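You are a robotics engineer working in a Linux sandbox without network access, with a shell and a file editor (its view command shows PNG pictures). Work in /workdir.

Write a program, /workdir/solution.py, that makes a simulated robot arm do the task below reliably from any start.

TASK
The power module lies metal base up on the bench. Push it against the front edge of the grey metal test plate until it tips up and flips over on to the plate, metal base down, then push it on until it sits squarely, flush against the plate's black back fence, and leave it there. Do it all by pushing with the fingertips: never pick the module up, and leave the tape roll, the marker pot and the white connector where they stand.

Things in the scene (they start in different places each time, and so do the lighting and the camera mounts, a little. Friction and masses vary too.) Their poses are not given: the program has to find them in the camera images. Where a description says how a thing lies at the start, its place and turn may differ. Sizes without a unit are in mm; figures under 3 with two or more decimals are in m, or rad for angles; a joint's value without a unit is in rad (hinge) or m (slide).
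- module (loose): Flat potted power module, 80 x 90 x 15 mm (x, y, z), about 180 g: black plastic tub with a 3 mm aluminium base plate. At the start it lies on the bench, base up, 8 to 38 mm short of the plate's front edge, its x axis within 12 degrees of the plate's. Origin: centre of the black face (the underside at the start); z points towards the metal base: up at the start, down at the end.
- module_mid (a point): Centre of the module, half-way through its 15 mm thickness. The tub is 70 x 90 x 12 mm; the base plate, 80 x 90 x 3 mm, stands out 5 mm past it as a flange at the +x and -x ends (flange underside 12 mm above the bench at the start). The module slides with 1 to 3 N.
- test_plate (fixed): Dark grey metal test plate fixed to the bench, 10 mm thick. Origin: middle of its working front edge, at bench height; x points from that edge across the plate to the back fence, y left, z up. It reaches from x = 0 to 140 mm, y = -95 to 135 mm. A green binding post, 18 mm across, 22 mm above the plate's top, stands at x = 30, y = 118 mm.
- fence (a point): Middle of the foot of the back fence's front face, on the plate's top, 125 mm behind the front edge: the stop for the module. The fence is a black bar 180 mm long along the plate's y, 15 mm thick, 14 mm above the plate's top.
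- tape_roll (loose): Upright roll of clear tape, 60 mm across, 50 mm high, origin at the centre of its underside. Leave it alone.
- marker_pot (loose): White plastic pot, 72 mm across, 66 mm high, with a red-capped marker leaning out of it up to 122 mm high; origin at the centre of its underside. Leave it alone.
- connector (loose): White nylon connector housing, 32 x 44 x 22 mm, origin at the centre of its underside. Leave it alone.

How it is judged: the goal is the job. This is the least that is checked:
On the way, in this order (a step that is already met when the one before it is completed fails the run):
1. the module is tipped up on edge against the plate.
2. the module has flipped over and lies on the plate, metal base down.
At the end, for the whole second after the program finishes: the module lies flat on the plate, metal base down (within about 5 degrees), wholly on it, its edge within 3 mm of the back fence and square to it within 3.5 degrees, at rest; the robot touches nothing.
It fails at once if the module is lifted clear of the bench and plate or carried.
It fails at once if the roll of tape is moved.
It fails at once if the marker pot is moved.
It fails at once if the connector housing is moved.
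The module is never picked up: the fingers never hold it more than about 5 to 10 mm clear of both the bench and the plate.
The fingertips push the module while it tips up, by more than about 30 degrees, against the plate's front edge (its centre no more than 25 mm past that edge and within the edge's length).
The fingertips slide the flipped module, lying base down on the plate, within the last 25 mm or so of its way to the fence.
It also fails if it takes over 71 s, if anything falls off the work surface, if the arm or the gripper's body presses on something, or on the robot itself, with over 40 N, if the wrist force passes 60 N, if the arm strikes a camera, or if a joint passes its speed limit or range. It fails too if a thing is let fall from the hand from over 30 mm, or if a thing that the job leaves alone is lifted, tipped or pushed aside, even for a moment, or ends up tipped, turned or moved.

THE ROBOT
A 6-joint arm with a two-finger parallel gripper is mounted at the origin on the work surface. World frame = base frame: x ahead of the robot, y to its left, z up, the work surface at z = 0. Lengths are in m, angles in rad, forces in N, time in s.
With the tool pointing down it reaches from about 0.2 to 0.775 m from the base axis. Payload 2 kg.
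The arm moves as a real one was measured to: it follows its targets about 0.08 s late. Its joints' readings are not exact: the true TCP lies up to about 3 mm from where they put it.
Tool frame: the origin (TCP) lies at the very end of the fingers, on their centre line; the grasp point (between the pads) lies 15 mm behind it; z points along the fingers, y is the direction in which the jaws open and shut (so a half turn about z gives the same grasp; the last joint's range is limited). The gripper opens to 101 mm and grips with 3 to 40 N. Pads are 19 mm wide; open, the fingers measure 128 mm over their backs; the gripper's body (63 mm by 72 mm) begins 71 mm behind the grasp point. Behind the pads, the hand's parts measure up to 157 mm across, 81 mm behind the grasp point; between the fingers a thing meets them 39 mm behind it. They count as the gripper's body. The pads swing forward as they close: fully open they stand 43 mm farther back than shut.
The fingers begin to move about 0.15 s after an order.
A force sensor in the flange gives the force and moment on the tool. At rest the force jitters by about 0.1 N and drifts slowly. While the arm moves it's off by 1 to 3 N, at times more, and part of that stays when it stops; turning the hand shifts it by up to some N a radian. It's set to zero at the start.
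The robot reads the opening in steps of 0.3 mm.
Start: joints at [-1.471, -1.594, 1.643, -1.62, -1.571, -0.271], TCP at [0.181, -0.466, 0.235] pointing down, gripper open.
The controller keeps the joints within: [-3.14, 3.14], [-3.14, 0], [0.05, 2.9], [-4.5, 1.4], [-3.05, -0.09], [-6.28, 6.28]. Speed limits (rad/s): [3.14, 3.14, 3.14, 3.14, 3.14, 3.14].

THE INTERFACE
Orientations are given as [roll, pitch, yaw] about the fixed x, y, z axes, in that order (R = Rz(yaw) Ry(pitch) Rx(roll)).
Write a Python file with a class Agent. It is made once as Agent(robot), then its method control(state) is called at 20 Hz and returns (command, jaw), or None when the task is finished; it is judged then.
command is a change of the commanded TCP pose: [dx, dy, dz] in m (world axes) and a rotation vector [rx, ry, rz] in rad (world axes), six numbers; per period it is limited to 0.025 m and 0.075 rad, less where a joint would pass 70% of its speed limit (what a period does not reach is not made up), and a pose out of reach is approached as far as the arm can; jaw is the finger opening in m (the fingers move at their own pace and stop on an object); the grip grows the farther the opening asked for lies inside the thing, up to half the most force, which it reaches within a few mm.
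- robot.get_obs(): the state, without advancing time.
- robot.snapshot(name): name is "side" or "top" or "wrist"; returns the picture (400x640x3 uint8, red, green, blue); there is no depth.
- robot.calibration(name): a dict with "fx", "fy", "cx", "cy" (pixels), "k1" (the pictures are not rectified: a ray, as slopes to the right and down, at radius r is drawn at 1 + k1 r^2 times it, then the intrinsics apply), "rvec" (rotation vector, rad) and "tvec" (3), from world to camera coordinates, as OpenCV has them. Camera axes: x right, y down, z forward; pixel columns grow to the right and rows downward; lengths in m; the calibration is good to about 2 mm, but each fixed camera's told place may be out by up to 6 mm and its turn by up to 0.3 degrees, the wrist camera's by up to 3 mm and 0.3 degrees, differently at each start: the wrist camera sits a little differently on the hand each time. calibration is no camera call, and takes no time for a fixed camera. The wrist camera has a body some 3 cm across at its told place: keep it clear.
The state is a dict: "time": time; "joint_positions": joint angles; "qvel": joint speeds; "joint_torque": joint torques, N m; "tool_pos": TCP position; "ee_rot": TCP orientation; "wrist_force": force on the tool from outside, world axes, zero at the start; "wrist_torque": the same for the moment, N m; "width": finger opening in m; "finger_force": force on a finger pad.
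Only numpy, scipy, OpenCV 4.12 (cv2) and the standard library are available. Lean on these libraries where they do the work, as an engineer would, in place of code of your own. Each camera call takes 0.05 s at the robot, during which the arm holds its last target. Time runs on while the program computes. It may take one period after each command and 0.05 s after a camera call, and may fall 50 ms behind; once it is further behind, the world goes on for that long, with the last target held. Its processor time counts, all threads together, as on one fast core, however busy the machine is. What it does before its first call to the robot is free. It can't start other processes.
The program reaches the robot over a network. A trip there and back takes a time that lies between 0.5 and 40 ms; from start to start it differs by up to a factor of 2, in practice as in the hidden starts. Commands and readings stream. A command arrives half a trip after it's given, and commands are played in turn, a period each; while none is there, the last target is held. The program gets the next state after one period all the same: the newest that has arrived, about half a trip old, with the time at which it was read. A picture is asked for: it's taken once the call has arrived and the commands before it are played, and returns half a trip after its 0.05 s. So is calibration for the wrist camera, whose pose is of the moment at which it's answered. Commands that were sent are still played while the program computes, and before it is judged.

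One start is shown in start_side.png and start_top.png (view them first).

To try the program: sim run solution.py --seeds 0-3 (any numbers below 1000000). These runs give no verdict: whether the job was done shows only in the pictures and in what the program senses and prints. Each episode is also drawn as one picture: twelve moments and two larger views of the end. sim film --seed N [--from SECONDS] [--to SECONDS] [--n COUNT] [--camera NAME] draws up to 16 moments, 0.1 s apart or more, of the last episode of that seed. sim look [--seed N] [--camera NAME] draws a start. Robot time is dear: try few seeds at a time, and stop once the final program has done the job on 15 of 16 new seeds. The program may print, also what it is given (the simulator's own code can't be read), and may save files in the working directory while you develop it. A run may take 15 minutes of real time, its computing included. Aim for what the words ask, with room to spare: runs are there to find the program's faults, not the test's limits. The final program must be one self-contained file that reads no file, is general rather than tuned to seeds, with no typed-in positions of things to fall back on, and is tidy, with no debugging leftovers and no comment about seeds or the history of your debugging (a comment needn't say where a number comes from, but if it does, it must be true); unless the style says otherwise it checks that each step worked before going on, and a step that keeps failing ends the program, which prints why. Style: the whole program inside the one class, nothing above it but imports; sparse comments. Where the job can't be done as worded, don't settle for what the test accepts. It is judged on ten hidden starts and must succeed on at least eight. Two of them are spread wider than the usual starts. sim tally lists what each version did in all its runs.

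View /workdir/start_side.png

View /workdir/start_top.png

```bash
cd /workdir; ls -la; sim --help; sim run --help; sim film --help; sim look --help; nproc; python3 -c "import sys;print(sys.version)"; pip list 2>/dev/null
```

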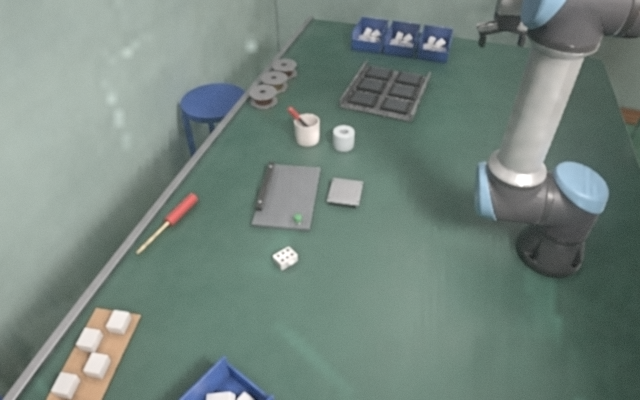

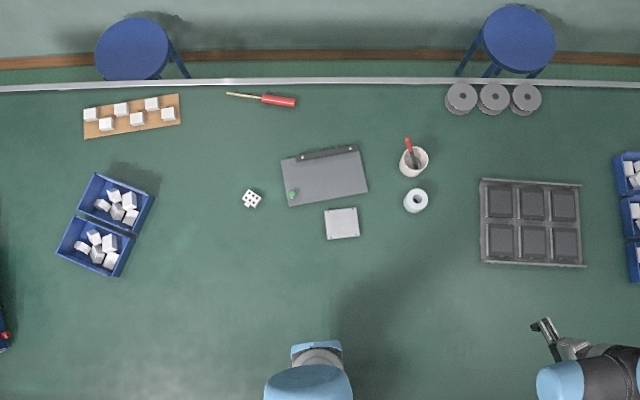

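```text
total 660
drwxr-xr-x  3 agent agent   4096 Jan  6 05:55 .
drwxr-xr-x 23 root  root    4096 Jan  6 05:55 ..
drwxr-xr-x  2 agent agent   4096 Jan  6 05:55 pics
-rw-r--r--  1 agent agent 324021 Jan  1  1970 start_side.png
-rw-r--r--  1 agent agent 334269 Jan  1  1970 start_top.png
usage: sim [-h] {run,look,film,tally} ...

positional arguments:
  {run,look,film,tally}

options:
  -h, --help            show this help message and exit
usage: sim run [-h] [--seeds SEEDS] [--film] program

positional arguments:
  program

options:
  -h, --help     show this help message and exit
  --seeds SEEDS
  --film
usage: sim film [-h] [--seed SEED] [--from START] [--to STOP] [--n N]
                [--camera CAMERA]

options:
  -h, --help       show this help message and exit
  --seed SEED
  --from START
  --to STOP
  --n N
  --camera CAMERA
usage: sim look [-h] [--seed SEED] [--camera CAMERA]

options:
  -h, --help       show this help message and exit
  --seed SEED
  --camera CAMERA
4
3.13.15 (main, Aug  5 2026, 12:25:43) [GCC 15.3.0]
```

```bash
cd /workdir; for s in 1 2 3 4 5 6; do sim look --seed $s --camera top; done; sim look --seed 1 --camera wrist; ls pics; python3 -c "import cv2,scipy,numpy;print(cv2.__version__,scipy.__version__)"; python3 -c "import mujoco"; python3 -c "import matplotlib"
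```

```text
picture: /workdir/pics/look_1.png
picture: /workdir/pics/look_2.png
picture: /workdir/pics/look_3.png
picture: /workdir/pics/look_4.png
picture: /workdir/pics/look_5.png
picture: /workdir/pics/look_6.png
picture: /workdir/pics/look_7.png
look_1.png
look_2.png
look_3.png
look_4.png
look_5.png
look_6.png
look_7.png
4.12.0 1.16.1
Traceback (most recent call last):
  File "<string>", line 1, in <module>
    import matplotlib
ModuleNotFoundError: No module named 'matplotlib'
```

```bash
cd /workdir; python3 -c "import mujoco;print(mujoco.__version__)"; python3 -c "
import cv2,numpy as np
I=[cv2.imread(f'pics/look_{i}.png') for i in range(1,7)]
print(I[0].shape)
I=[cv2.resize(i,(640,400)) for i in I]
cv2.imwrite('m.png',np.vstack([np.hstack(I[i:i+2]) for i in (0,2,4)]))"
```

View /workdir/m.png

View /workdir/pics/look_7.png

```text
3.10.0
(400, 640, 3)
```

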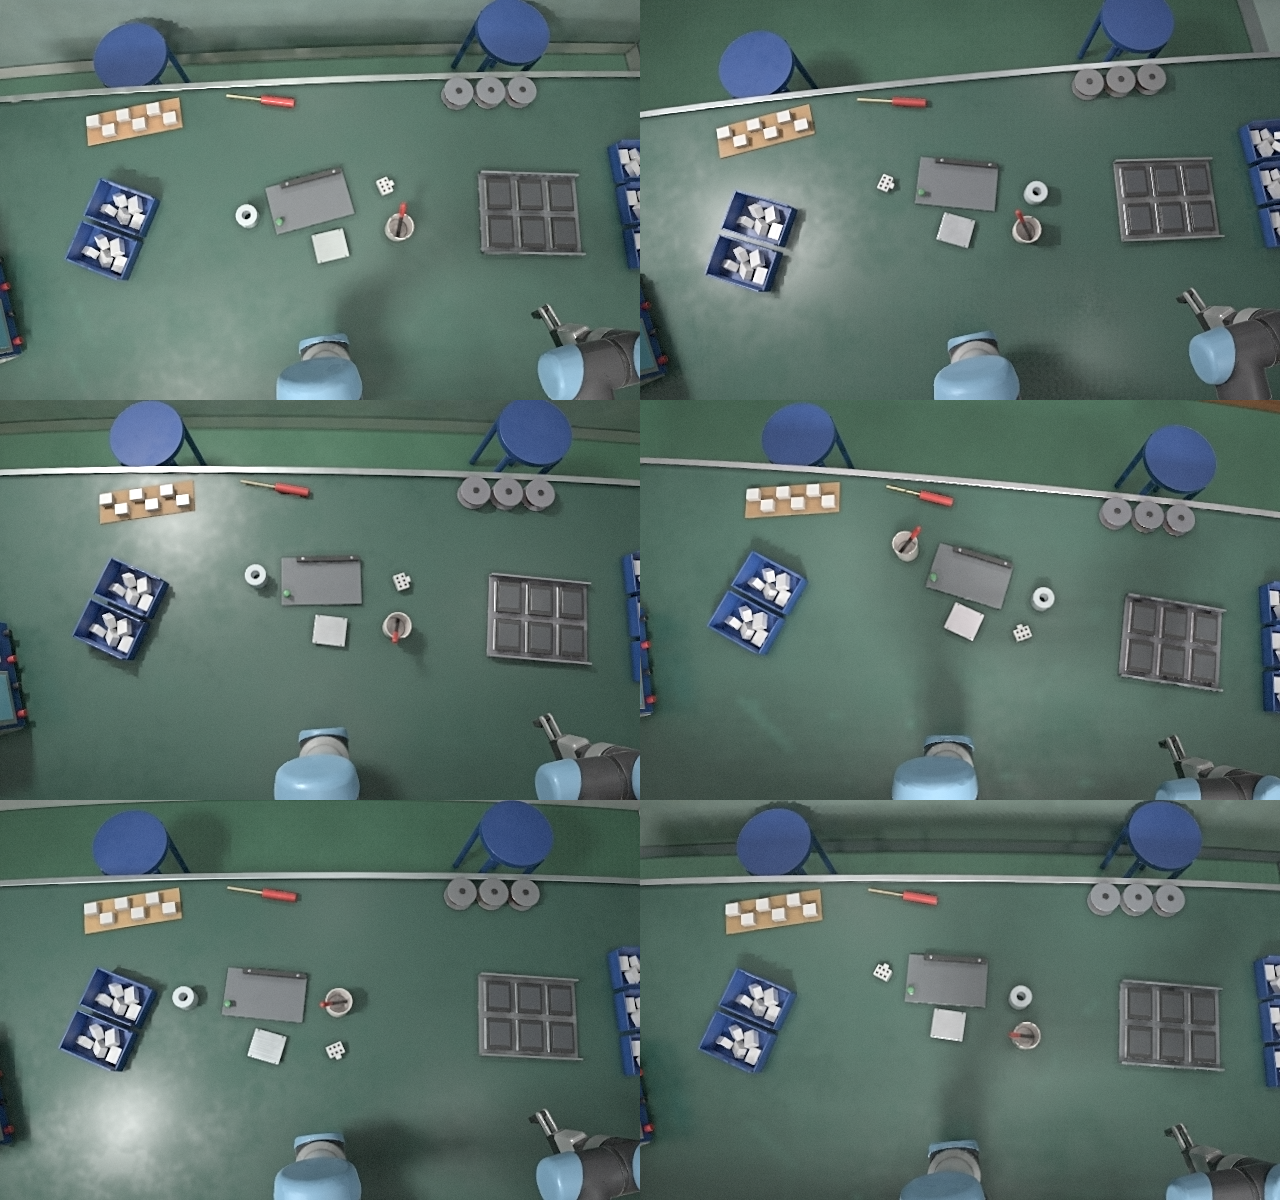

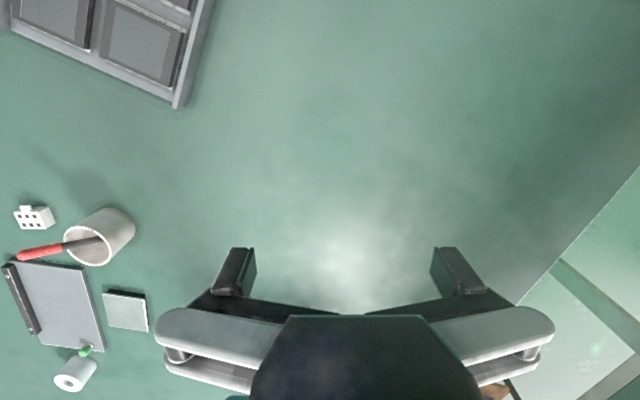

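```bash
cd /workdir; mkdir -p d; cat > p0.py <<'E'
import numpy as np, cv2, pickle
from scipy.spatial.transform import Rotation as R
class Agent:
    def __init__(s, robot):
        s.r=robot; s.g=s.run()
    def control(s, st):
        s.st=st
        return next(s.g,None)
    def run(s):
        print(s.st)
        for n in ('top','side','wrist'):
            c=s.r.calibration(n); print(n,c)
            M=R.from_rotvec(c['rvec']).as_matrix(); p=-M.T@np.array(c['tvec']); print(p, M)
            cv2.imwrite(f'd/p0_{n}.png',s.r.snapshot(n)[...,::-1])
            pickle.dump(c,open(f'd/p0_{n}.pk','wb'))
        T=R.from_euler('xyz',s.st['ee_rot']).as_matrix()
        print('T',T,'cam in tool',T.T@(p-s.st['tool_pos']),T.T@M.T)
        for w in (0.06,0.03,0):
            for i in range(20): yield np.zeros(6),w
            print(s.st['width'],s.st['tool_pos'],s.st['time'])
            cv2.imwrite(f'd/p0_w{w}.png',s.r.snapshot('wrist')[...,::-1])
E
sim run p0.py --seeds 1
```

```text
seed 1: ran (4.78 s)
  peaks (forces smoothed over 0.04 s; joint_speed as a share of its limit): {'wrist_N': 0.21, 'joint_speed': 0.0}
  printed:
    {'time': 0.0, 'joint_positions': array([-1.471296, -1.5939  ,  1.6434  , -1.6203  , -1.5708  , -0.271296]), 'qvel': array([-8.72189081e-04,  1.83348441e-05, -9.47588877e-04, -9.34445988e-05,
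            1.84946499e-03,  1.22543892e-03]), 'joint_torque': array([  0.04488435, -21.60263647, -22.47804685,  -2.43421513,
             0.04131382,   0.04001369]), 'tool_pos': array([ 0.18118655, -0.46600942,  0.23499387]), 'ee_rot': array([ 3.14158813e+00, -2.55450898e-06, -1.20000000e+00]), 'wrist_force': array([0., 0., 0.]), 'wrist_torque': array([0.0131508 , 0.00876669, 0.00495536]), 'finger_force': 0.0, 'width': 0.10082}
    top {'fx': 428.15525083308705, 'fy': 428.15525083308705, 'cx': 321.14975452234506, 'cy': 198.92033482108175, 'k1': -0.0889815086947588, 'rvec': array([ 2.06451043, -2.151399  ,  0.21665057]), 'tvec': array([0.04076961, 0.55177245, 1.12472122])}
    [0.30635553 0.01697928 1.21530688] [[-4.02056304e-02 -9.99146715e-01 -9.45243021e-03]
     [-9.77200953e-01  4.12928001e-02 -2.08262340e-01]
     [ 2.08474950e-01  8.63605140e-04 -9.78027325e-01]]
    side {'fx': 470.63304059080184, 'fy': 470.63304059080184, 'cx': 321.6399207970941, 'cy': 195.83923082630443, 'k1': -0.09155086817594163, 'rvec': array([ 0.40091871, -2.73959782,  1.1797248 ]), 'tvec': array([0.53840846, 0.1235826 , 1.06748472])}
    [0.29931663 0.81613541 0.83006778] [[-0.95596924 -0.29304161 -0.01579309]
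     [-0.18988862  0.65869781 -0.72805186]
     [ 0.22375236 -0.69299625 -0.68534011]]
    wrist {'fx': 277.86745451558374, 'fy': 277.86745451558374, 'cx': 320.17281657927947, 'cy': 199.5306193049144, 'k1': -0.03048837700856762, 'rvec': array([-0.55167923,  2.93936016,  0.65519448]), 'tvec': array([0.01543662, 0.36691878, 0.62461104])}
    [ 0.23086793 -0.5512392   0.40968522] [[-9.31968440e-01 -3.62539294e-01 -2.95039392e-04]
     [-3.28343555e-01  8.43716932e-01  4.24655448e-01]
     [-1.53705356e-01  3.95862350e-01 -9.05354993e-01]]
    T [[ 3.62357754e-01 -9.32039086e-01 -3.29015482e-06]
     [-9.32039086e-01 -3.62357754e-01 -4.01991949e-06]
     [ 2.55450898e-06  4.52320189e-06 -1.00000000e+00]] cam in tool [ 0.09744037 -0.01542052 -0.17469117] [[ 1.94800091e-04 -9.05353906e-01 -4.24657823e-01]
     [ 9.99999936e-01  3.03574834e-04 -1.88487245e-04]
     [ 2.99563091e-04 -4.24657759e-01  9.05353907e-01]]
    0.059924000000000005 [ 0.18118655 -0.46600942  0.23499387] 1.2333
    0.030104000000000002 [ 0.18118655 -0.46600942  0.23499387] 2.3083
    -0.0 [ 0.18118655 -0.46600942  0.23499387] 3.3833
seed 1 drawn, picture: /workdir/pics/film_1_1.png
1 run
```

```bash
cd /workdir; python3 -c "
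import cv2,numpy as np
I=[cv2.imread(f'd/p0_{n}.png') for n in ('wrist','w0.06','w0.03','w0')]
cv2.imwrite('m.png',np.vstack([np.hstack(I[i:i+2]) for i in (0,2)]))"
```

View /workdir/m.png

View /workdir/pics/film_1_1.png

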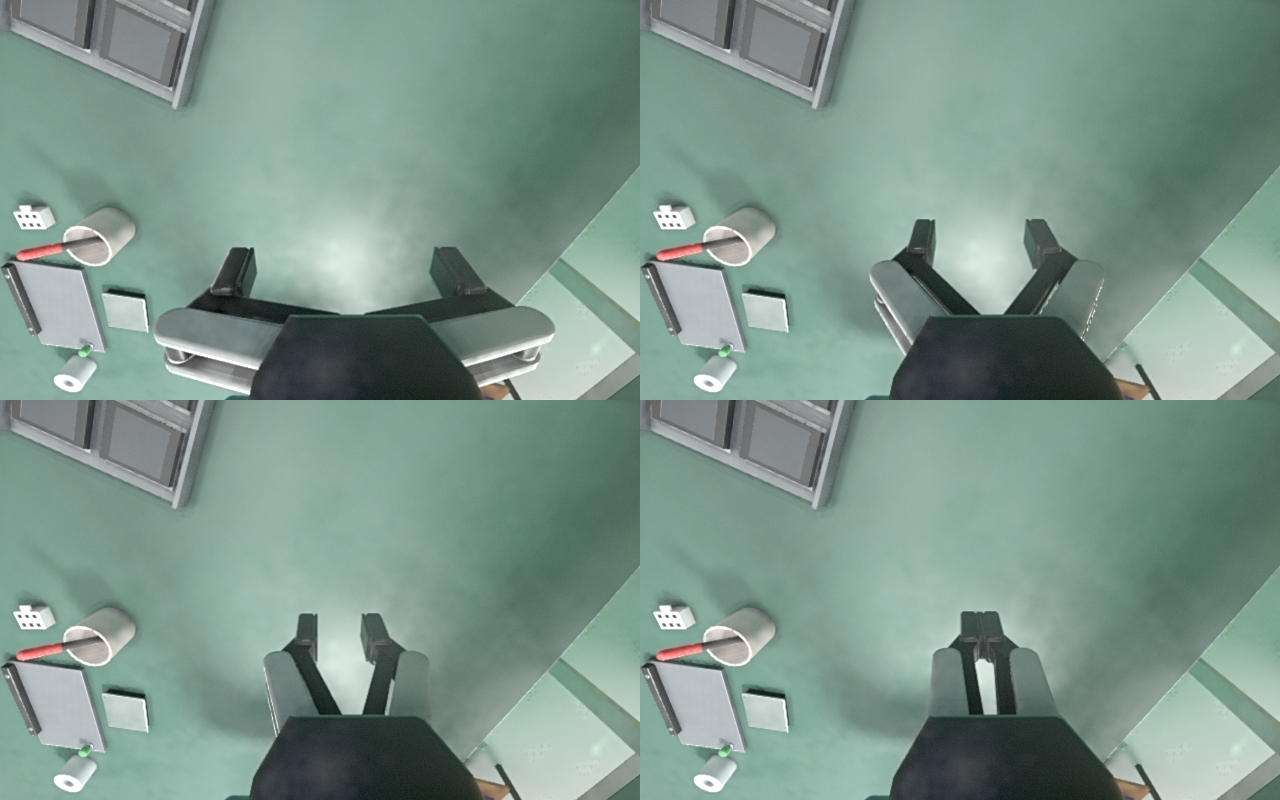

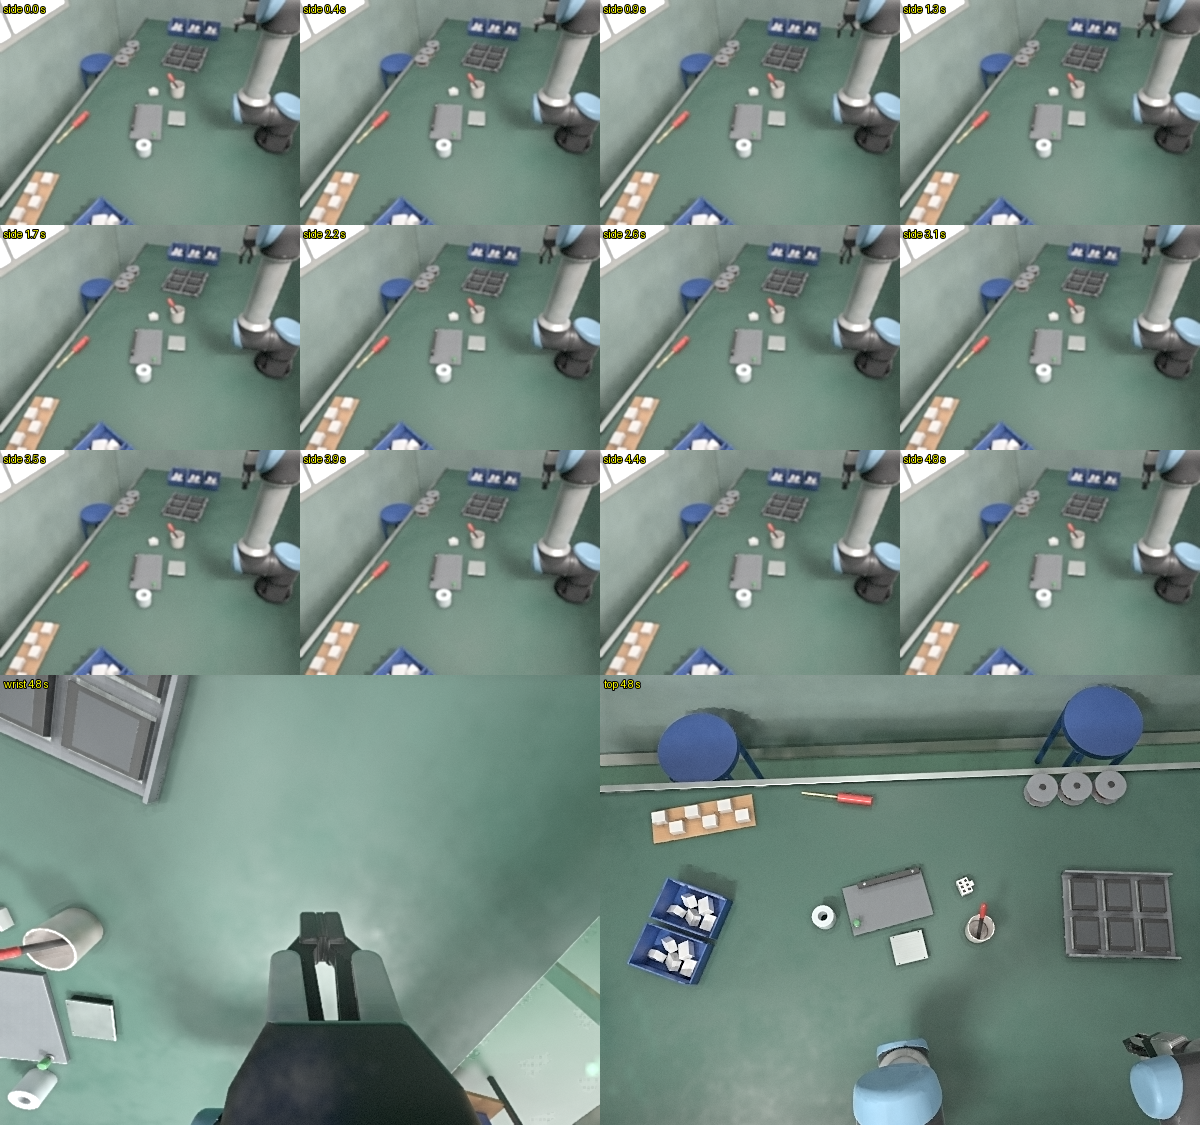

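```bash
cd /workdir; cat > t0.py <<'E'
import cv2,numpy as np,pickle
I=[cv2.resize(cv2.imread(f'd/p0_{n}.png')[200:300,220:460],None,fx=5,fy=5,interpolation=cv2.INTER_CUBIC) for n in ('w0.06','w0')]
cv2.imwrite('m.png',(255*(np.vstack(I)/255)**.6).astype('u1'))
c=pickle.load(open('d/p0_top.pk','rb')); im=cv2.imread('d/p0_top.png')
X,Y=np.meshgrid(np.arange(.25,.9,.001),np.arange(-.4,.4,.001))
P=np.stack([X,Y,0*X+.01],-1).reshape(-1,3)
uv=cv2.projectPoints(P,np.array(c['rvec']),np.array(c['tvec']),np.array([[c['fx'],0,c['cx']],[0,c['fy'],c['cy']],[0,0,1]]),np.array([c['k1'],0,0,0]))[0].reshape(X.shape+(2,)).astype('f4')
o=cv2.remap(im,uv,None,cv2.INTER_LINEAR)
f=o.astype('f4'); g=(2*f[...,1]-f[...,0]-f[...,2])/(f.sum(2)+30)
cv2.imwrite('m2.png',np.hstack([o,cv2.cvtColor(np.clip(g*1000+50,0,255).astype('u1'),cv2.COLOR_GRAY2BGR)]))
E
python3 t0.py
```

View /workdir/m.png

View /workdir/m2.png

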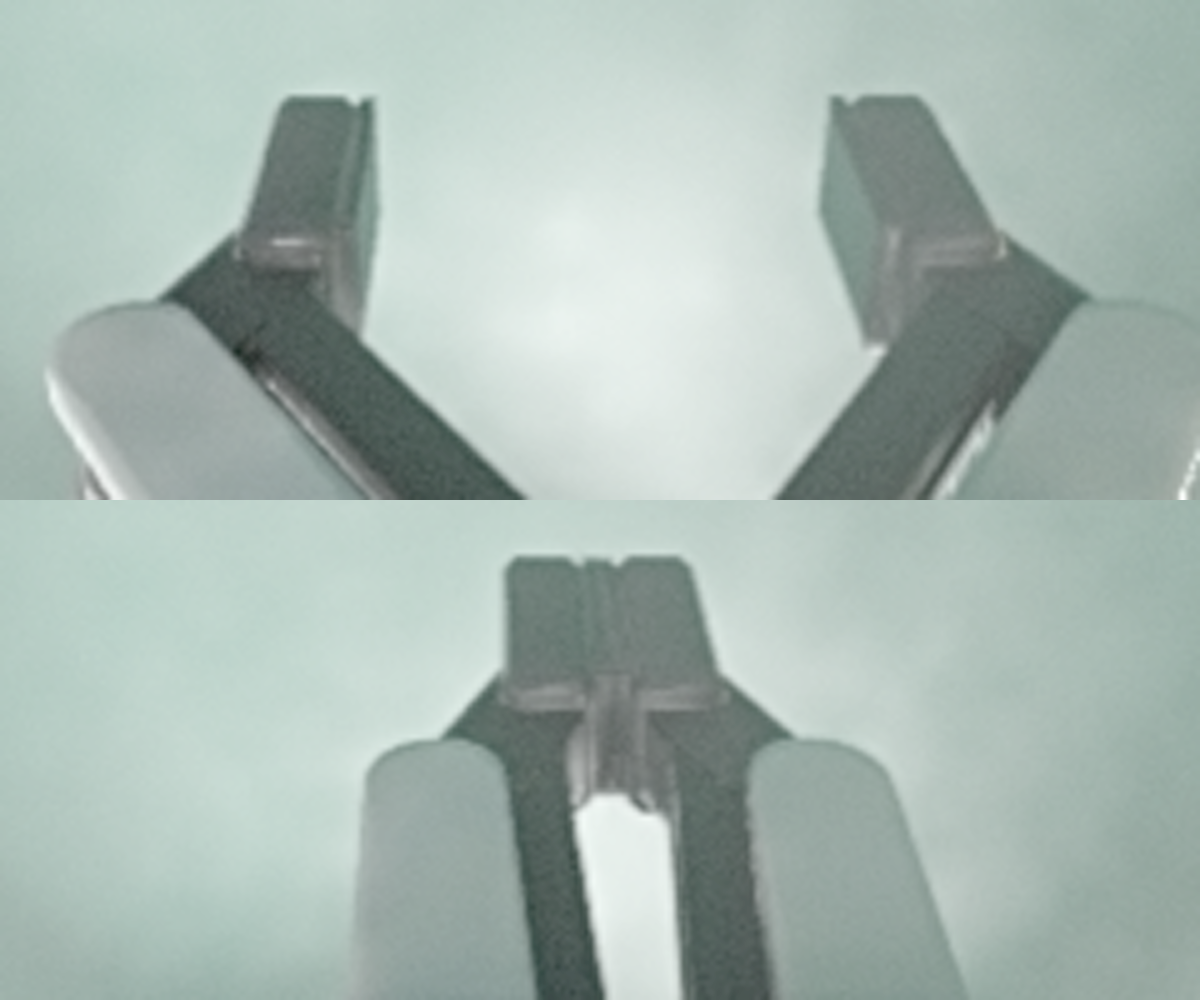

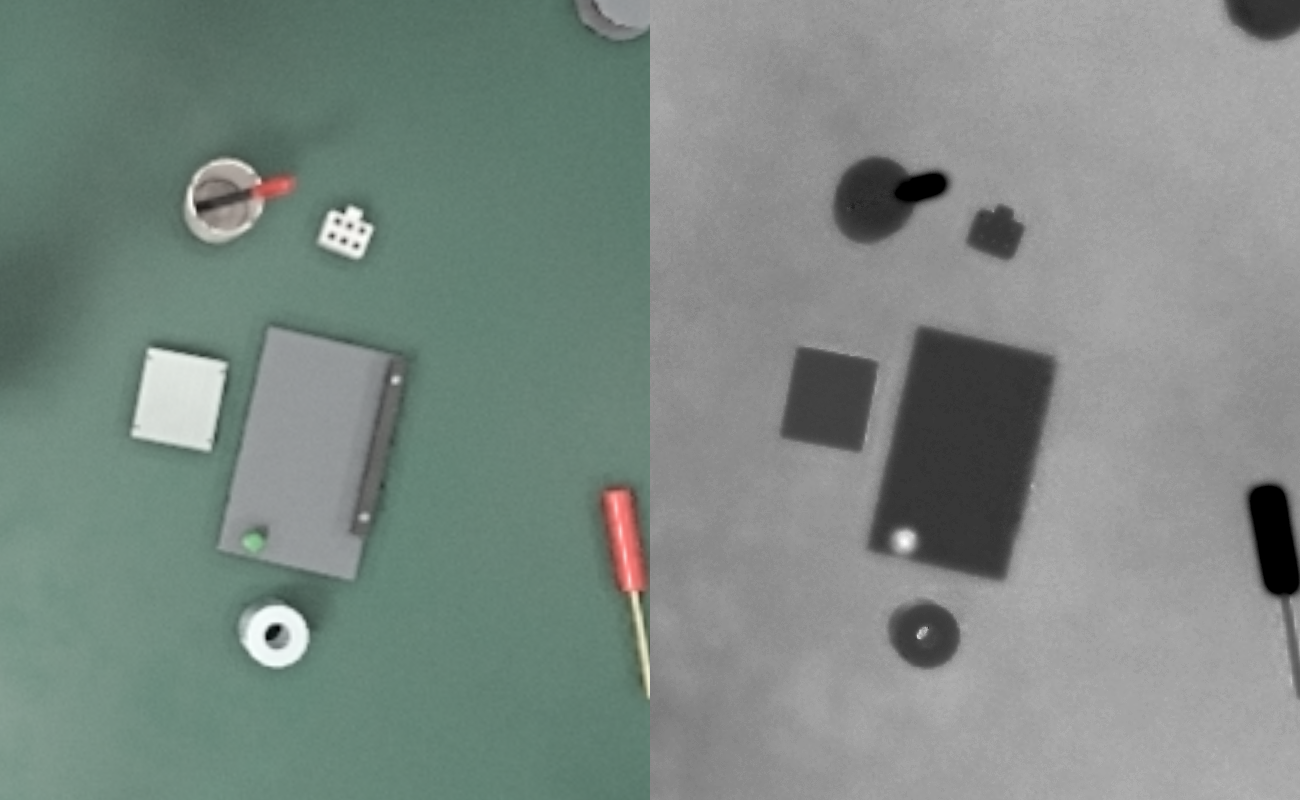

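```bash
cd /workdir; cat > p1.py <<'E'
import numpy as np, cv2, pickle
from scipy.spatial.transform import Rotation as R
class Agent:
    def __init__(s, robot):
        s.r=robot; s.g=s.run(); s.jaw=.101; s.log=[]; s.tag=''
    def control(s, st):
        s.st=st
        if not hasattr(s,'p'):
            s.p=st['tool_pos'].copy(); s.R=R.from_euler('xyz',st['ee_rot'])
        s.log.append((s.tag,st,s.p.copy()))
        return next(s.g,None)
    def step(s,p,r):
        c=np.r_[p-s.p,(r*s.R.inv()).as_rotvec()]; s.p=p.copy(); s.R=r
        return c,s.jaw
    def hold(s,n):
        for i in range(n): yield np.zeros(6),s.jaw
    def move(s,p,r,v=.25):
        p=np.array(p,float);p0,r0=s.p,s.R; w=(r*r0.inv()).as_rotvec()
        n=int(max(np.linalg.norm(p-p0)/v,np.linalg.norm(w)/.8,.2)*1.57*20)
        for k in range(1,n+1):
            t=.5-.5*np.cos(np.pi*k/n)
            yield s.step(p0+t*(p-p0),R.from_rotvec(t*w)*r0)
    def ori(s,a,yaw=0): return R.from_euler('xyz',[np.pi,-np.radians(a),yaw])
    def snap(s,n,t):
        pickle.dump((s.r.snapshot(n),s.r.calibration(n)),open(f'd/p1_{t}.pk','wb'))
    def run(s):
        s.snap('top','top')
        yield from s.move([.43,0,.15],s.ori(20)); yield from s.hold(6)
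        print(s.st['tool_pos']-s.p,s.st['joint_positions'],s.st['time'])
        s.snap('wrist','w')
        for a,w in ((0,0),(15,0),(30,0),(45,0),(0,.05),(30,.05)):
            s.jaw=w; s.tag='mv'
            z=.0095*np.sin(np.radians(a))-(.007*np.cos(np.radians(a)) if w else 0)
            yield from s.move([.37,0,.03],s.ori(a)); yield from s.hold(10)
            yield from s.move([.37,0,z+.006],s.ori(a)); yield from s.hold(6)
            f0=s.st['wrist_force'].copy(); s.tag=f'{a}_{w}'
            for i in range(80):
                yield s.step(s.p-[0,0,.0002],s.R)
                if s.st['wrist_force'][2]-f0[2]>6: break
            yield from s.hold(8)
            for i in range(8): yield s.step(s.p+[0,0,.0002],s.R)
        pickle.dump(s.log,open('d/p1_log.pk','wb'))
E
sim run p1.py --seeds 1; python3 -c "
import pickle,numpy as np,cv2
np.set_printoptions(precision=2,suppress=True,linewidth=150)
L=pickle.load(open('d/p1_log.pk','rb'))
for tag in dict.fromkeys(l[0] for l in L):
  if '_' not in tag: continue
  print(tag); X=[l for l in L if l[0]==tag]
  for t,s,p in X[:24:4]+X[-23:]: print('%.2f'%s['time'],'%.2f'%(p[2]*1e3),s['tool_pos']*1e3,s['wrist_force'],s['width'],round(s['finger_force'],1))
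cv2.imwrite('m.png',cv2.resize(pickle.load(open('d/p1_w.pk','rb'))[0][...,::-1],None,fx=2,fy=2))
"
```

View /workdir/m.png

```text
seed 1: stopped at 13.41 s: the arm or the gripper's body pressed on something with over 40 N (13.41 s)
  peaks (forces smoothed over 0.04 s; joint_speed as a share of its limit): {'wrist_N': 26.29, 'joint_speed': 0.33}
  printed:
    [-1.59872670e-06  1.44464335e-05 -3.86992303e-06] [-0.437988 -2.01828   2.313564 -2.184468 -1.425204 -0.414588] 3.7167
seed 1 drawn, picture: /workdir/pics/film_2_1.png
1 run
Traceback (most recent call last):
  File "<string>", line 4, in <module>
    L=pickle.load(open('d/p1_log.pk','rb'))
                  ~~~~^^^^^^^^^^^^^^^^^^^^
FileNotFoundError: [Errno 2] No such file or directory: 'd/p1_log.pk'
```

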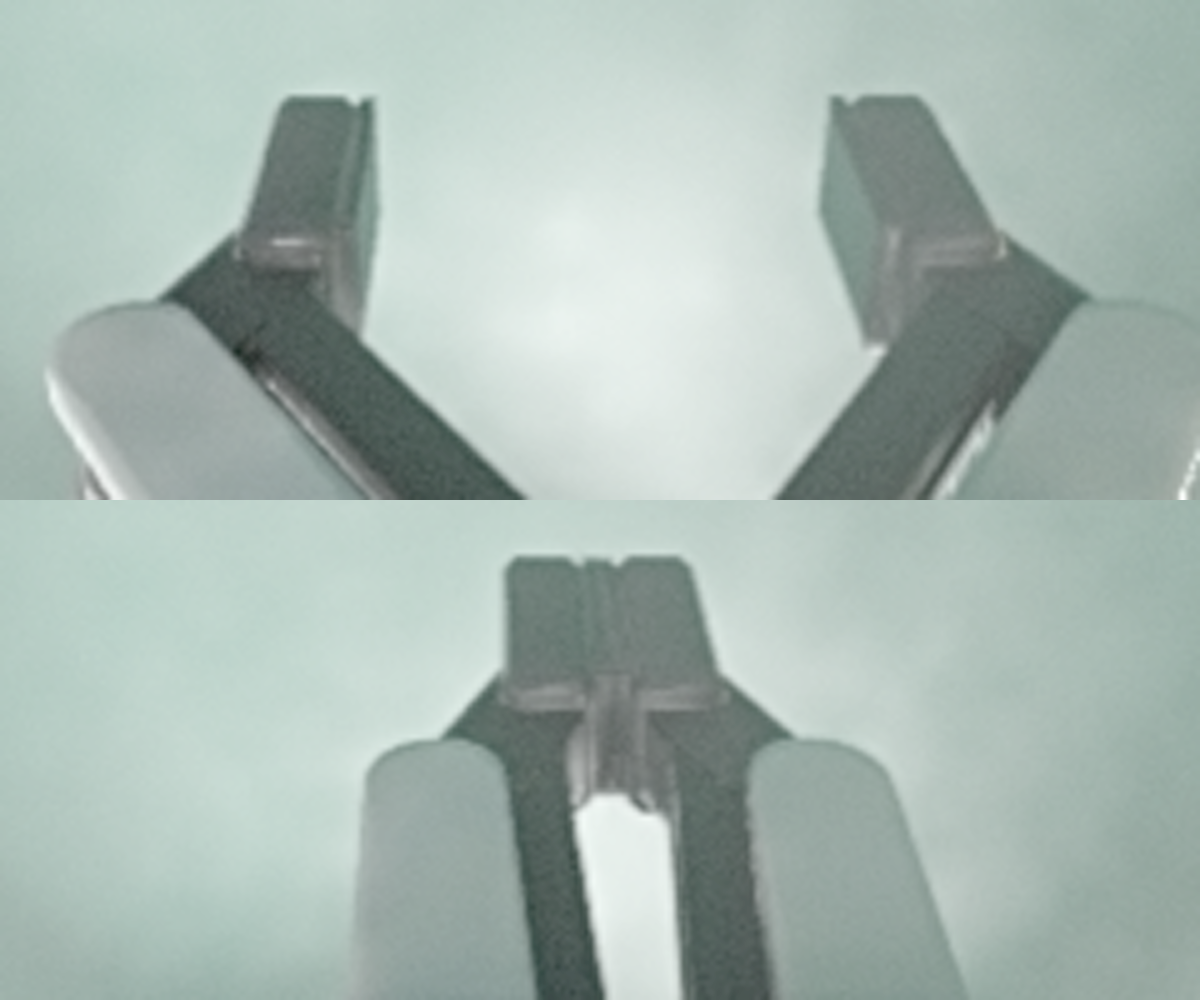

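View /workdir/pics/film_2_1.png

```bash
cd /workdir; python3 -c "
import pickle,cv2
cv2.imwrite('m.png',cv2.resize(pickle.load(open('d/p1_w.pk','rb'))[0][...,::-1],None,fx=2,fy=2))"
```

View /workdir/m.png

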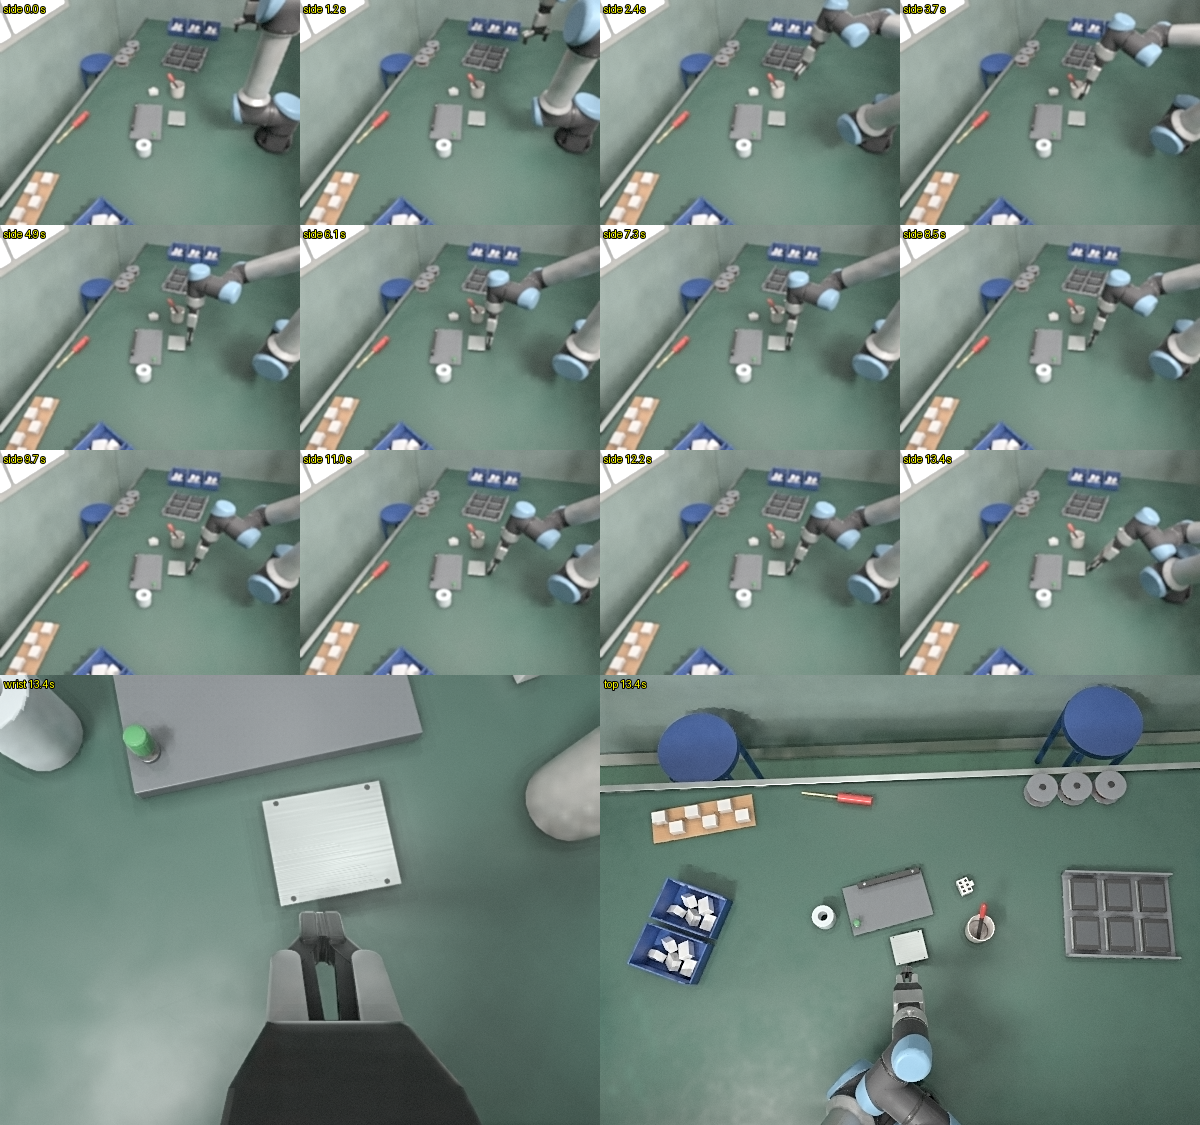

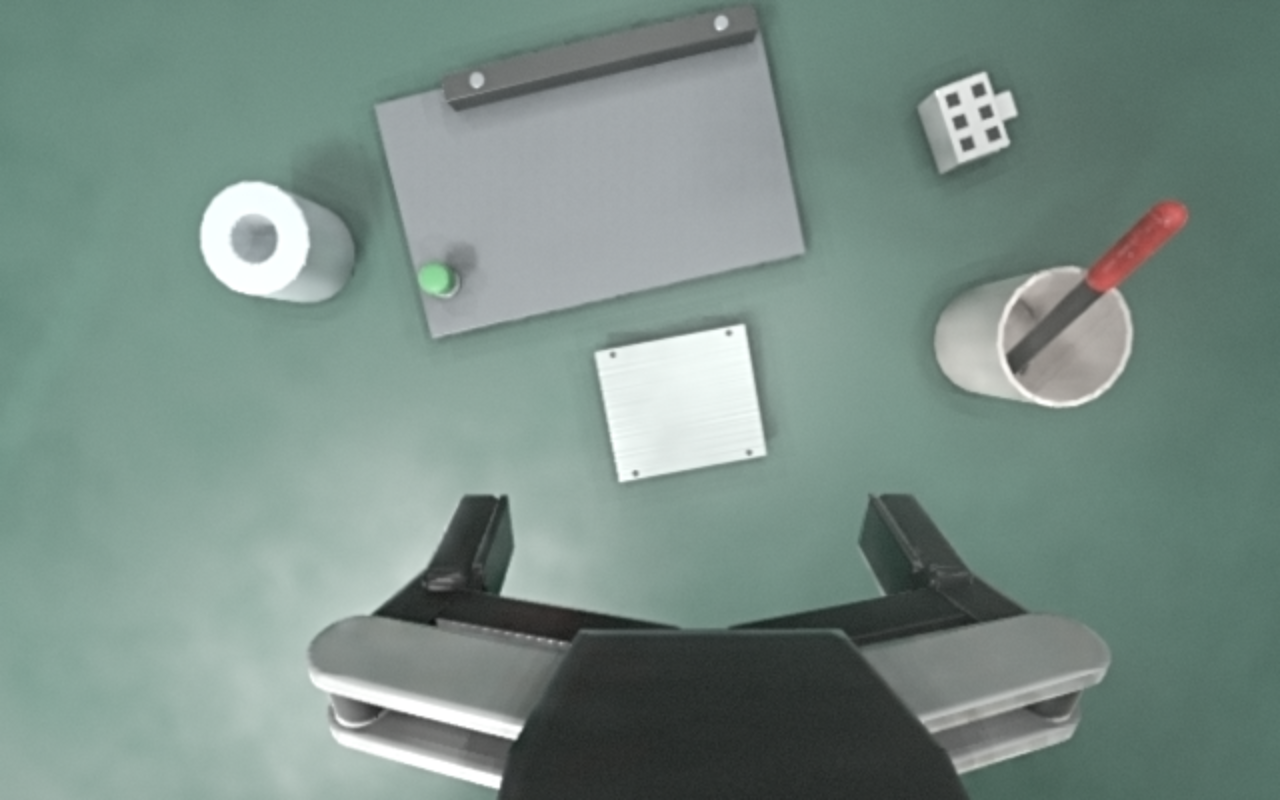

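```bash
cd /workdir; sed -i 's/((0,0),(15,0),(30,0),(45,0),(0,.05),(30,.05))/((0,0),(12,0),(25,0),(-12,0),(0,.05))/; s/\[\.37,0/[.36,0/g' p1.py; sed -i "s/d\/p1_{t}/d\/p1b_{t}/" p1.py; sed -i 's/z=.0095\*np.sin(np.radians(a))/z=.0095*abs(np.sin(np.radians(a)))/' p1.py
sim run p1.py --seeds 2; python3 -c "
import pickle,numpy as np,cv2
np.set_printoptions(precision=2,suppress=True,linewidth=150)
L=pickle.load(open('d/p1_log.pk','rb'))
for tag in dict.fromkeys(l[0] for l in L):
  if '_' not in tag: continue
  print(tag); X=[l for l in L if l[0]==tag]
  for t,s,p in X[:20:3]+X[-23:]: print('%.2f'%s['time'],'%.2f'%(p[2]*1e3),s['tool_pos']*1e3,s['wrist_force'],s['width'],round(s['finger_force'],1))
"
```

```text
seed 2: ran (26.44 s)
  peaks (forces smoothed over 0.04 s; joint_speed as a share of its limit): {'wrist_N': 26.76, 'joint_speed': 0.36}
  printed:
    [-8.39786281e-08  1.81093786e-05 -3.31848158e-06] [-0.437988 -2.01828   2.313564 -2.184468 -1.425192 -0.414588] 3.7167
seed 2 drawn, picture: /workdir/pics/film_3_2.png
1 run
0_0
5.82 5.80 [359.99  -0.     5.99] [-0.16  1.38  0.55] -0.0 0.0
5.97 5.20 [360.   -0.    5.6] [-0.45  1.48  0.65] -0.0 0.0
6.12 4.60 [360.   0.   5.] [-0.39  1.63  0.47] -0.0 0.0
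6.27 4.00 [360.   -0.    4.4] [0.26 1.11 0.54] -0.0 0.0
6.42 3.40 [360.   -0.    3.8] [0.16 1.24 0.24] -0.0 0.0
6.57 2.80 [360.    0.    3.2] [-0.3   1.35  0.18] -0.0 0.0
6.72 2.20 [360.    0.    2.6] [0.12 1.46 0.03] -0.0 0.0
7.02 1.00 [360.   -0.    1.4] [-0.01  1.25  0.74] -0.0 0.0
7.07 0.80 [359.99  -0.     1.2 ] [-0.15  1.19  0.44] -0.0 0.0
7.12 0.60 [360.   0.   1.] [-0.15  1.27  0.48] -0.0 0.0
7.17 0.40 [360.    0.    0.8] [-0.14  1.39  0.43] -0.0 0.0
7.22 0.20 [360.   -0.    0.6] [-0.39  1.64  0.57] -0.0 0.0
7.27 0.00 [359.99  -0.     0.4 ] [-0.63  1.44  0.78] -0.0 0.0
7.32 -0.20 [360.02  -0.03   0.27] [-5.93  2.75 12.51] 0.0 6.0
7.37 -0.20 [360.04  -0.06   0.23] [-9.31  4.11 20.87] 0.0 10.1
7.42 -0.20 [360.06  -0.07   0.22] [-10.45   4.54  23.54] 0.0 11.6
7.47 -0.20 [360.06  -0.08   0.22] [-10.75   4.55  23.49] 0.0 11.4
7.52 -0.20 [360.07  -0.07   0.22] [-10.63   4.45  22.97] 0.0 11.3
7.57 -0.20 [360.06  -0.07   0.22] [-10.68   4.56  23.07] 0.0 11.2
7.62 -0.20 [360.06  -0.07   0.22] [-10.5    4.32  22.8 ] 0.0 11.2
7.67 -0.20 [360.06  -0.07   0.22] [-10.6    4.55  22.99] 0.0 11.2
7.72 -0.20 [360.07  -0.07   0.23] [-10.41   4.58  22.75] 0.0 11.2
7.77 0.00 [360.06  -0.07   0.22] [-10.46   4.5   22.77] 0.0 11.2
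7.82 0.20 [360.05  -0.06   0.26] [-8.19  3.92 17.46] 0.0 8.4
7.87 0.40 [360.    -0.02   0.29] [-5.35  3.03  9.43] 0.0 4.5
7.92 0.60 [359.98   0.     0.34] [-1.54  1.68  1.46] 0.0 0.5
7.97 0.80 [360.01   0.01   0.46] [-0.35  1.42  0.6 ] -0.0 0.0
8.02 1.00 [360.     0.     0.62] [-0.47  1.27  0.6 ] -0.0 0.0
8.07 1.20 [360.     0.     0.81] [-0.44  1.89  0.66] -0.0 0.0
8.12 1.40 [360.   0.   1.] [-0.36  1.77  0.65] -0.0 0.0
12_0
9.67 7.78 [360.     0.     7.97] [-0.62  1.31  0.84] -0.0 0.0
9.82 7.18 [360.     0.     7.57] [-0.82  1.27  0.33] -0.0 0.0
9.97 6.58 [359.99   0.     6.97] [-0.65  1.    0.59] -0.0 0.0
10.12 5.98 [359.99   0.     6.37] [-0.21  1.03  0.09] -0.0 0.0
10.27 5.38 [360.     0.     5.78] [-0.24  0.97  0.14] -0.0 0.0
10.42 4.78 [359.99   0.     5.17] [-0.5   1.3   0.51] -0.0 0.0
10.57 4.18 [360.     0.     4.58] [-0.36  1.13  0.19] -0.0 0.0
11.07 2.18 [359.99   0.     2.57] [-0.37  0.87  0.55] -0.0 0.0
11.12 1.98 [360.    -0.     2.38] [-0.36  1.21  0.61] -0.0 0.0
11.17 1.78 [360.    -0.     2.18] [-0.28  1.28  0.61] -0.0 0.0
11.22 1.58 [360.    -0.     1.98] [-0.3   1.51  0.78] -0.0 0.0
11.27 1.38 [360.02  -0.01   1.8 ] [-0.46  1.25  2.15] 0.0 0.7
11.32 1.18 [360.06  -0.04   1.65] [-2.63  1.87  6.11] 0.0 2.6
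11.37 0.98 [360.1   -0.07   1.52] [-5.83  2.44 11.7 ] 0.0 5.4
11.42 0.98 [360.15  -0.1    1.42] [-9.77  3.77 18.69] 0.0 8.9
11.47 0.98 [360.19  -0.13   1.4 ] [-12.76   4.2   22.84] 0.0 11.1
11.52 0.98 [360.19  -0.14   1.39] [-13.33   4.38  24.01] 0.0 11.6
11.57 0.98 [360.2   -0.13   1.39] [-13.73   4.27  23.84] 0.0 11.6
11.62 0.98 [360.2   -0.14   1.39] [-13.41   4.51  23.84] 0.0 11.6
11.67 0.98 [360.19  -0.13   1.39] [-13.53   4.31  23.99] 0.0 11.5
11.72 0.98 [360.2   -0.14   1.39] [-13.36   4.34  23.96] 0.0 11.5
11.77 0.98 [360.2   -0.14   1.39] [-13.59   4.5   23.87] 0.0 11.5
11.82 1.18 [360.2   -0.14   1.4 ] [-13.4    4.26  23.87] 0.0 11.5
11.87 1.38 [360.17  -0.12   1.43] [-11.34   4.07  20.41] 0.0 9.8
11.92 1.58 [360.13  -0.08   1.5 ] [-8.36  3.27 14.53] 0.0 6.8
11.97 1.78 [360.1   -0.06   1.61] [-4.95  2.4   8.8 ] 0.0 4.0
12.02 1.98 [360.07  -0.03   1.73] [-2.42  1.69  4.26] 0.0 1.8
12.07 2.18 [360.04  -0.01   1.86] [-0.62  1.14  1.62] 0.0 0.5
12.12 2.38 [360.01   0.     2.01] [-0.14  1.23  0.35] -0.0 0.0
12.17 2.58 [360.     0.     2.19] [-0.15  1.62  0.1 ] -0.0 0.0
25_0
13.72 9.81 [359.98   0.01  10.  ] [-0.41  1.46  0.84] -0.0 0.0
13.87 9.21 [360.     0.     9.62] [-0.19  1.44  0.53] -0.0 0.0
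14.02 8.61 [360.     0.     9.02] [-0.6   1.13  0.45] -0.0 0.0
14.17 8.01 [359.99   0.     8.42] [0.04 1.4  0.73] -0.0 0.0
14.32 7.41 [359.99   0.     7.81] [-0.2   2.03  0.8 ] -0.0 0.0
14.47 6.81 [359.99  -0.     7.22] [-0.49  1.7   0.75] -0.0 0.0
14.62 6.21 [360.     0.     6.62] [-0.43  1.93  0.98] -0.0 0.0
15.22 3.81 [359.99  -0.     4.22] [-0.78  1.62  0.73] -0.0 0.0
15.27 3.61 [359.99   0.01   4.01] [-0.79  1.5   0.7 ] -0.0 0.0
15.32 3.41 [359.99   0.     3.82] [-0.8   1.76  0.96] -0.0 0.0
15.37 3.21 [360.     0.     3.62] [-0.6   1.91  1.27] -0.0 0.2
15.42 3.01 [360.03  -0.01   3.46] [-0.82  1.8   2.46] 0.0 0.8
15.47 2.81 [360.09  -0.03   3.32] [-1.85  2.08  4.47] 0.0 1.6
15.52 2.61 [360.15  -0.06   3.19] [-4.19  2.6   7.83] 0.0 3.2
15.57 2.61 [360.21  -0.1    3.07] [-8.35  4.18 13.23] 0.0 5.9
15.62 2.61 [360.24  -0.12   3.  ] [-11.61   4.74  17.12] 0.0 8.0
15.67 2.61 [360.26  -0.13   2.99] [-11.74   4.93  17.71] 0.0 8.2
15.72 2.61 [360.28  -0.14   3.  ] [-12.05   4.51  17.67] 0.0 8.2
15.77 2.61 [360.27  -0.14   2.99] [-12.11   4.96  17.66] 0.0 8.2
15.82 2.61 [360.28  -0.14   3.  ] [-12.02   4.84  17.53] 0.0 8.2
15.87 2.61 [360.28  -0.13   3.  ] [-12.24   5.1   17.47] 0.0 8.2
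15.92 2.61 [360.27  -0.13   2.99] [-12.39   4.88  17.61] 0.0 8.2
15.97 2.81 [360.28  -0.14   3.  ] [-11.92   4.56  17.26] 0.0 8.1
16.02 3.01 [360.23  -0.1    3.01] [-10.26   3.93  15.24] 0.0 6.9
16.07 3.21 [360.2   -0.09   3.13] [-6.94  3.58 10.2 ] 0.0 4.5
16.12 3.41 [360.16  -0.06   3.25] [-3.89  2.62  6.3 ] 0.0 2.5
16.17 3.61 [360.11  -0.04   3.37] [-2.18  2.12  3.6 ] 0.0 1.3
16.22 3.81 [360.07  -0.03   3.51] [-1.22  1.69  2.41] 0.0 0.6
16.27 4.01 [360.02  -0.01   3.66] [-0.44  1.49  0.92] 0.0 0.1
16.32 4.21 [360.     0.     3.82] [-0.44  1.54  0.79] -0.0 0.0
-12_0
18.72 7.78 [359.99   0.     7.97] [-0.1   1.54 -0.13] -0.0 0.0
18.87 7.18 [360.     0.     7.58] [0.13 1.74 0.17] -0.0 0.0
19.02 6.58 [359.99   0.     6.97] [-0.16  1.83 -0.22] -0.0 0.0
19.17 5.98 [359.99   0.     6.38] [-0.4   1.74  0.21] -0.0 0.0
19.32 5.38 [359.99   0.     5.77] [0.13 1.82 0.32] -0.0 0.0
19.47 4.78 [359.99   0.     5.18] [0.34 1.71 0.15] -0.0 0.0
19.62 4.18 [359.99   0.     4.58] [-0.62  1.49  0.04] -0.0 0.0
19.97 2.78 [360.     0.     3.18] [-0.03  1.75 -0.43] -0.0 0.0
20.02 2.58 [359.99   0.     2.97] [-0.18  1.57 -0.19] -0.0 0.0
20.07 2.38 [359.99   0.     2.78] [ 0.02  1.55 -0.03] -0.0 0.0
20.12 2.18 [359.99   0.     2.58] [-0.05  1.5  -0.03] -0.0 0.0
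20.17 1.98 [360.    -0.     2.39] [-0.54  1.24  1.1 ] 0.0 0.7
20.22 1.78 [360.02  -0.01   2.23] [-1.42  1.9   4.4 ] 0.0 2.3
20.27 1.58 [360.04  -0.03   2.11] [-2.53  2.5   8.66] 0.0 4.6
20.32 1.58 [360.07  -0.04   2.03] [-3.85  2.95 13.96] 0.0 7.0
20.37 1.58 [360.08  -0.05   1.98] [-4.85  3.09 15.92] 0.0 8.1
20.42 1.58 [360.08  -0.05   1.98] [-4.81  3.02 15.93] 0.0 8.1
20.47 1.58 [360.08  -0.06   1.99] [-4.76  3.21 15.54] 0.0 8.0
20.52 1.58 [360.08  -0.05   1.98] [-4.76  2.84 15.79] 0.0 8.0
20.57 1.58 [360.08  -0.05   1.99] [-4.71  2.88 15.41] 0.0 8.0
20.62 1.58 [360.08  -0.05   1.99] [-4.68  2.94 15.55] 0.0 8.0
20.67 1.58 [360.08  -0.05   1.99] [-4.7   2.85 15.56] 0.0 8.0
20.72 1.78 [360.08  -0.05   1.99] [-4.6   3.1  15.61] 0.0 8.0
20.77 1.98 [360.07  -0.04   2.03] [-3.79  2.82 12.97] 0.0 6.7
20.82 2.18 [360.03  -0.03   2.11] [-3.27  2.6   8.86] 0.0 4.6
20.87 2.38 [360.01  -0.01   2.2 ] [-2.03  1.63  4.94] 0.0 2.7
20.92 2.58 [360.    -0.     2.31] [-1.04  1.7   2.02] 0.0 1.2
20.97 2.78 [360.     0.     2.45] [-0.42  1.3   0.56] 0.0 0.3
21.02 2.98 [359.99   0.01   2.6 ] [ 0.02  1.84 -0.17] -0.0 0.0
21.07 3.18 [359.99   0.01   2.79] [-0.23  1.9  -0.27] -0.0 0.0
0_0.05
22.62 -1.20 [359.98   0.01  -1.01] [-0.22  0.61  0.24] 0.049984 0.0
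22.77 -1.80 [360.    0.   -1.4] [-0.47  0.54  0.49] 0.049984 0.0
22.92 -2.40 [359.99   0.    -2.  ] [-0.25  1.25  0.67] 0.049984 0.0
23.07 -3.00 [359.99   0.    -2.6 ] [-0.42  1.42  0.61] 0.049984 0.0
23.22 -3.60 [359.99   0.    -3.19] [-0.23  1.47  0.8 ] 0.049984 0.0
23.37 -4.20 [359.99   0.01  -3.8 ] [-0.47  1.75  1.21] 0.049984 0.0
23.52 -4.80 [359.99   0.01  -4.39] [-0.65  1.24  0.85] 0.049984 0.0
24.02 -6.80 [359.99   0.01  -6.4 ] [-0.16  1.44  0.83] 0.049984 0.0
24.07 -7.00 [359.99   0.    -6.6 ] [-0.31  1.4   0.72] 0.049984 0.0
24.12 -7.20 [359.99   0.01  -6.79] [-0.05  1.52  0.87] 0.049984 0.0
24.17 -7.40 [359.98   0.01  -7.  ] [0.08 1.6  0.82] 0.049984 0.0
24.22 -7.60 [359.99   0.    -7.19] [0.04 1.64 0.95] 0.049984 0.0
24.27 -7.80 [360.    -0.    -7.39] [-1.49  2.24  4.91] 0.049984 2.2
24.32 -8.00 [360.03  -0.04  -7.48] [-5.27  3.71 13.43] 0.049984 6.4
24.37 -8.00 [360.06  -0.06  -7.54] [-8.98  4.97 22.15] 0.049984 10.7
24.42 -8.00 [360.07  -0.07  -7.56] [-10.7    5.22  25.34] 0.050268 12.3
24.47 -8.00 [360.07  -0.06  -7.56] [-10.68   5.12  25.01] 0.050268 12.1
24.52 -8.00 [360.07  -0.07  -7.56] [-10.7    5.3   24.72] 0.050268 12.0
24.57 -8.00 [360.07  -0.06  -7.56] [-10.57   5.44  24.7 ] 0.050268 11.9
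24.62 -8.00 [360.08  -0.06  -7.56] [-10.56   5.2   24.57] 0.050268 11.9
24.67 -8.00 [360.08  -0.06  -7.55] [-10.57   5.01  24.59] 0.050268 11.9
24.72 -8.00 [360.08  -0.06  -7.55] [-10.5    5.22  24.53] 0.050268 11.9
24.77 -7.80 [360.08  -0.06  -7.55] [-10.61   5.18  24.46] 0.050268 11.8
24.82 -7.60 [360.06  -0.05  -7.52] [-8.33  4.5  18.8 ] 0.050268 9.0
24.87 -7.40 [360.01  -0.03  -7.48] [-5.34  3.5  11.69] 0.049984 5.4
24.92 -7.20 [359.98   0.01  -7.41] [-2.53  2.34  5.39] 0.049984 2.4
24.97 -7.00 [359.98   0.02  -7.31] [0.01 1.35 0.65] 0.049984 0.0
25.02 -6.80 [360.     0.01  -7.16] [0.03 1.36 0.64] 0.049984 0.0
25.07 -6.60 [359.99   0.    -6.98] [-0.36  1.21  0.34] 0.049984 0.0
25.12 -6.40 [360.     0.01  -6.79] [0.06 1.35 0.34] 0.049984 0.0
```

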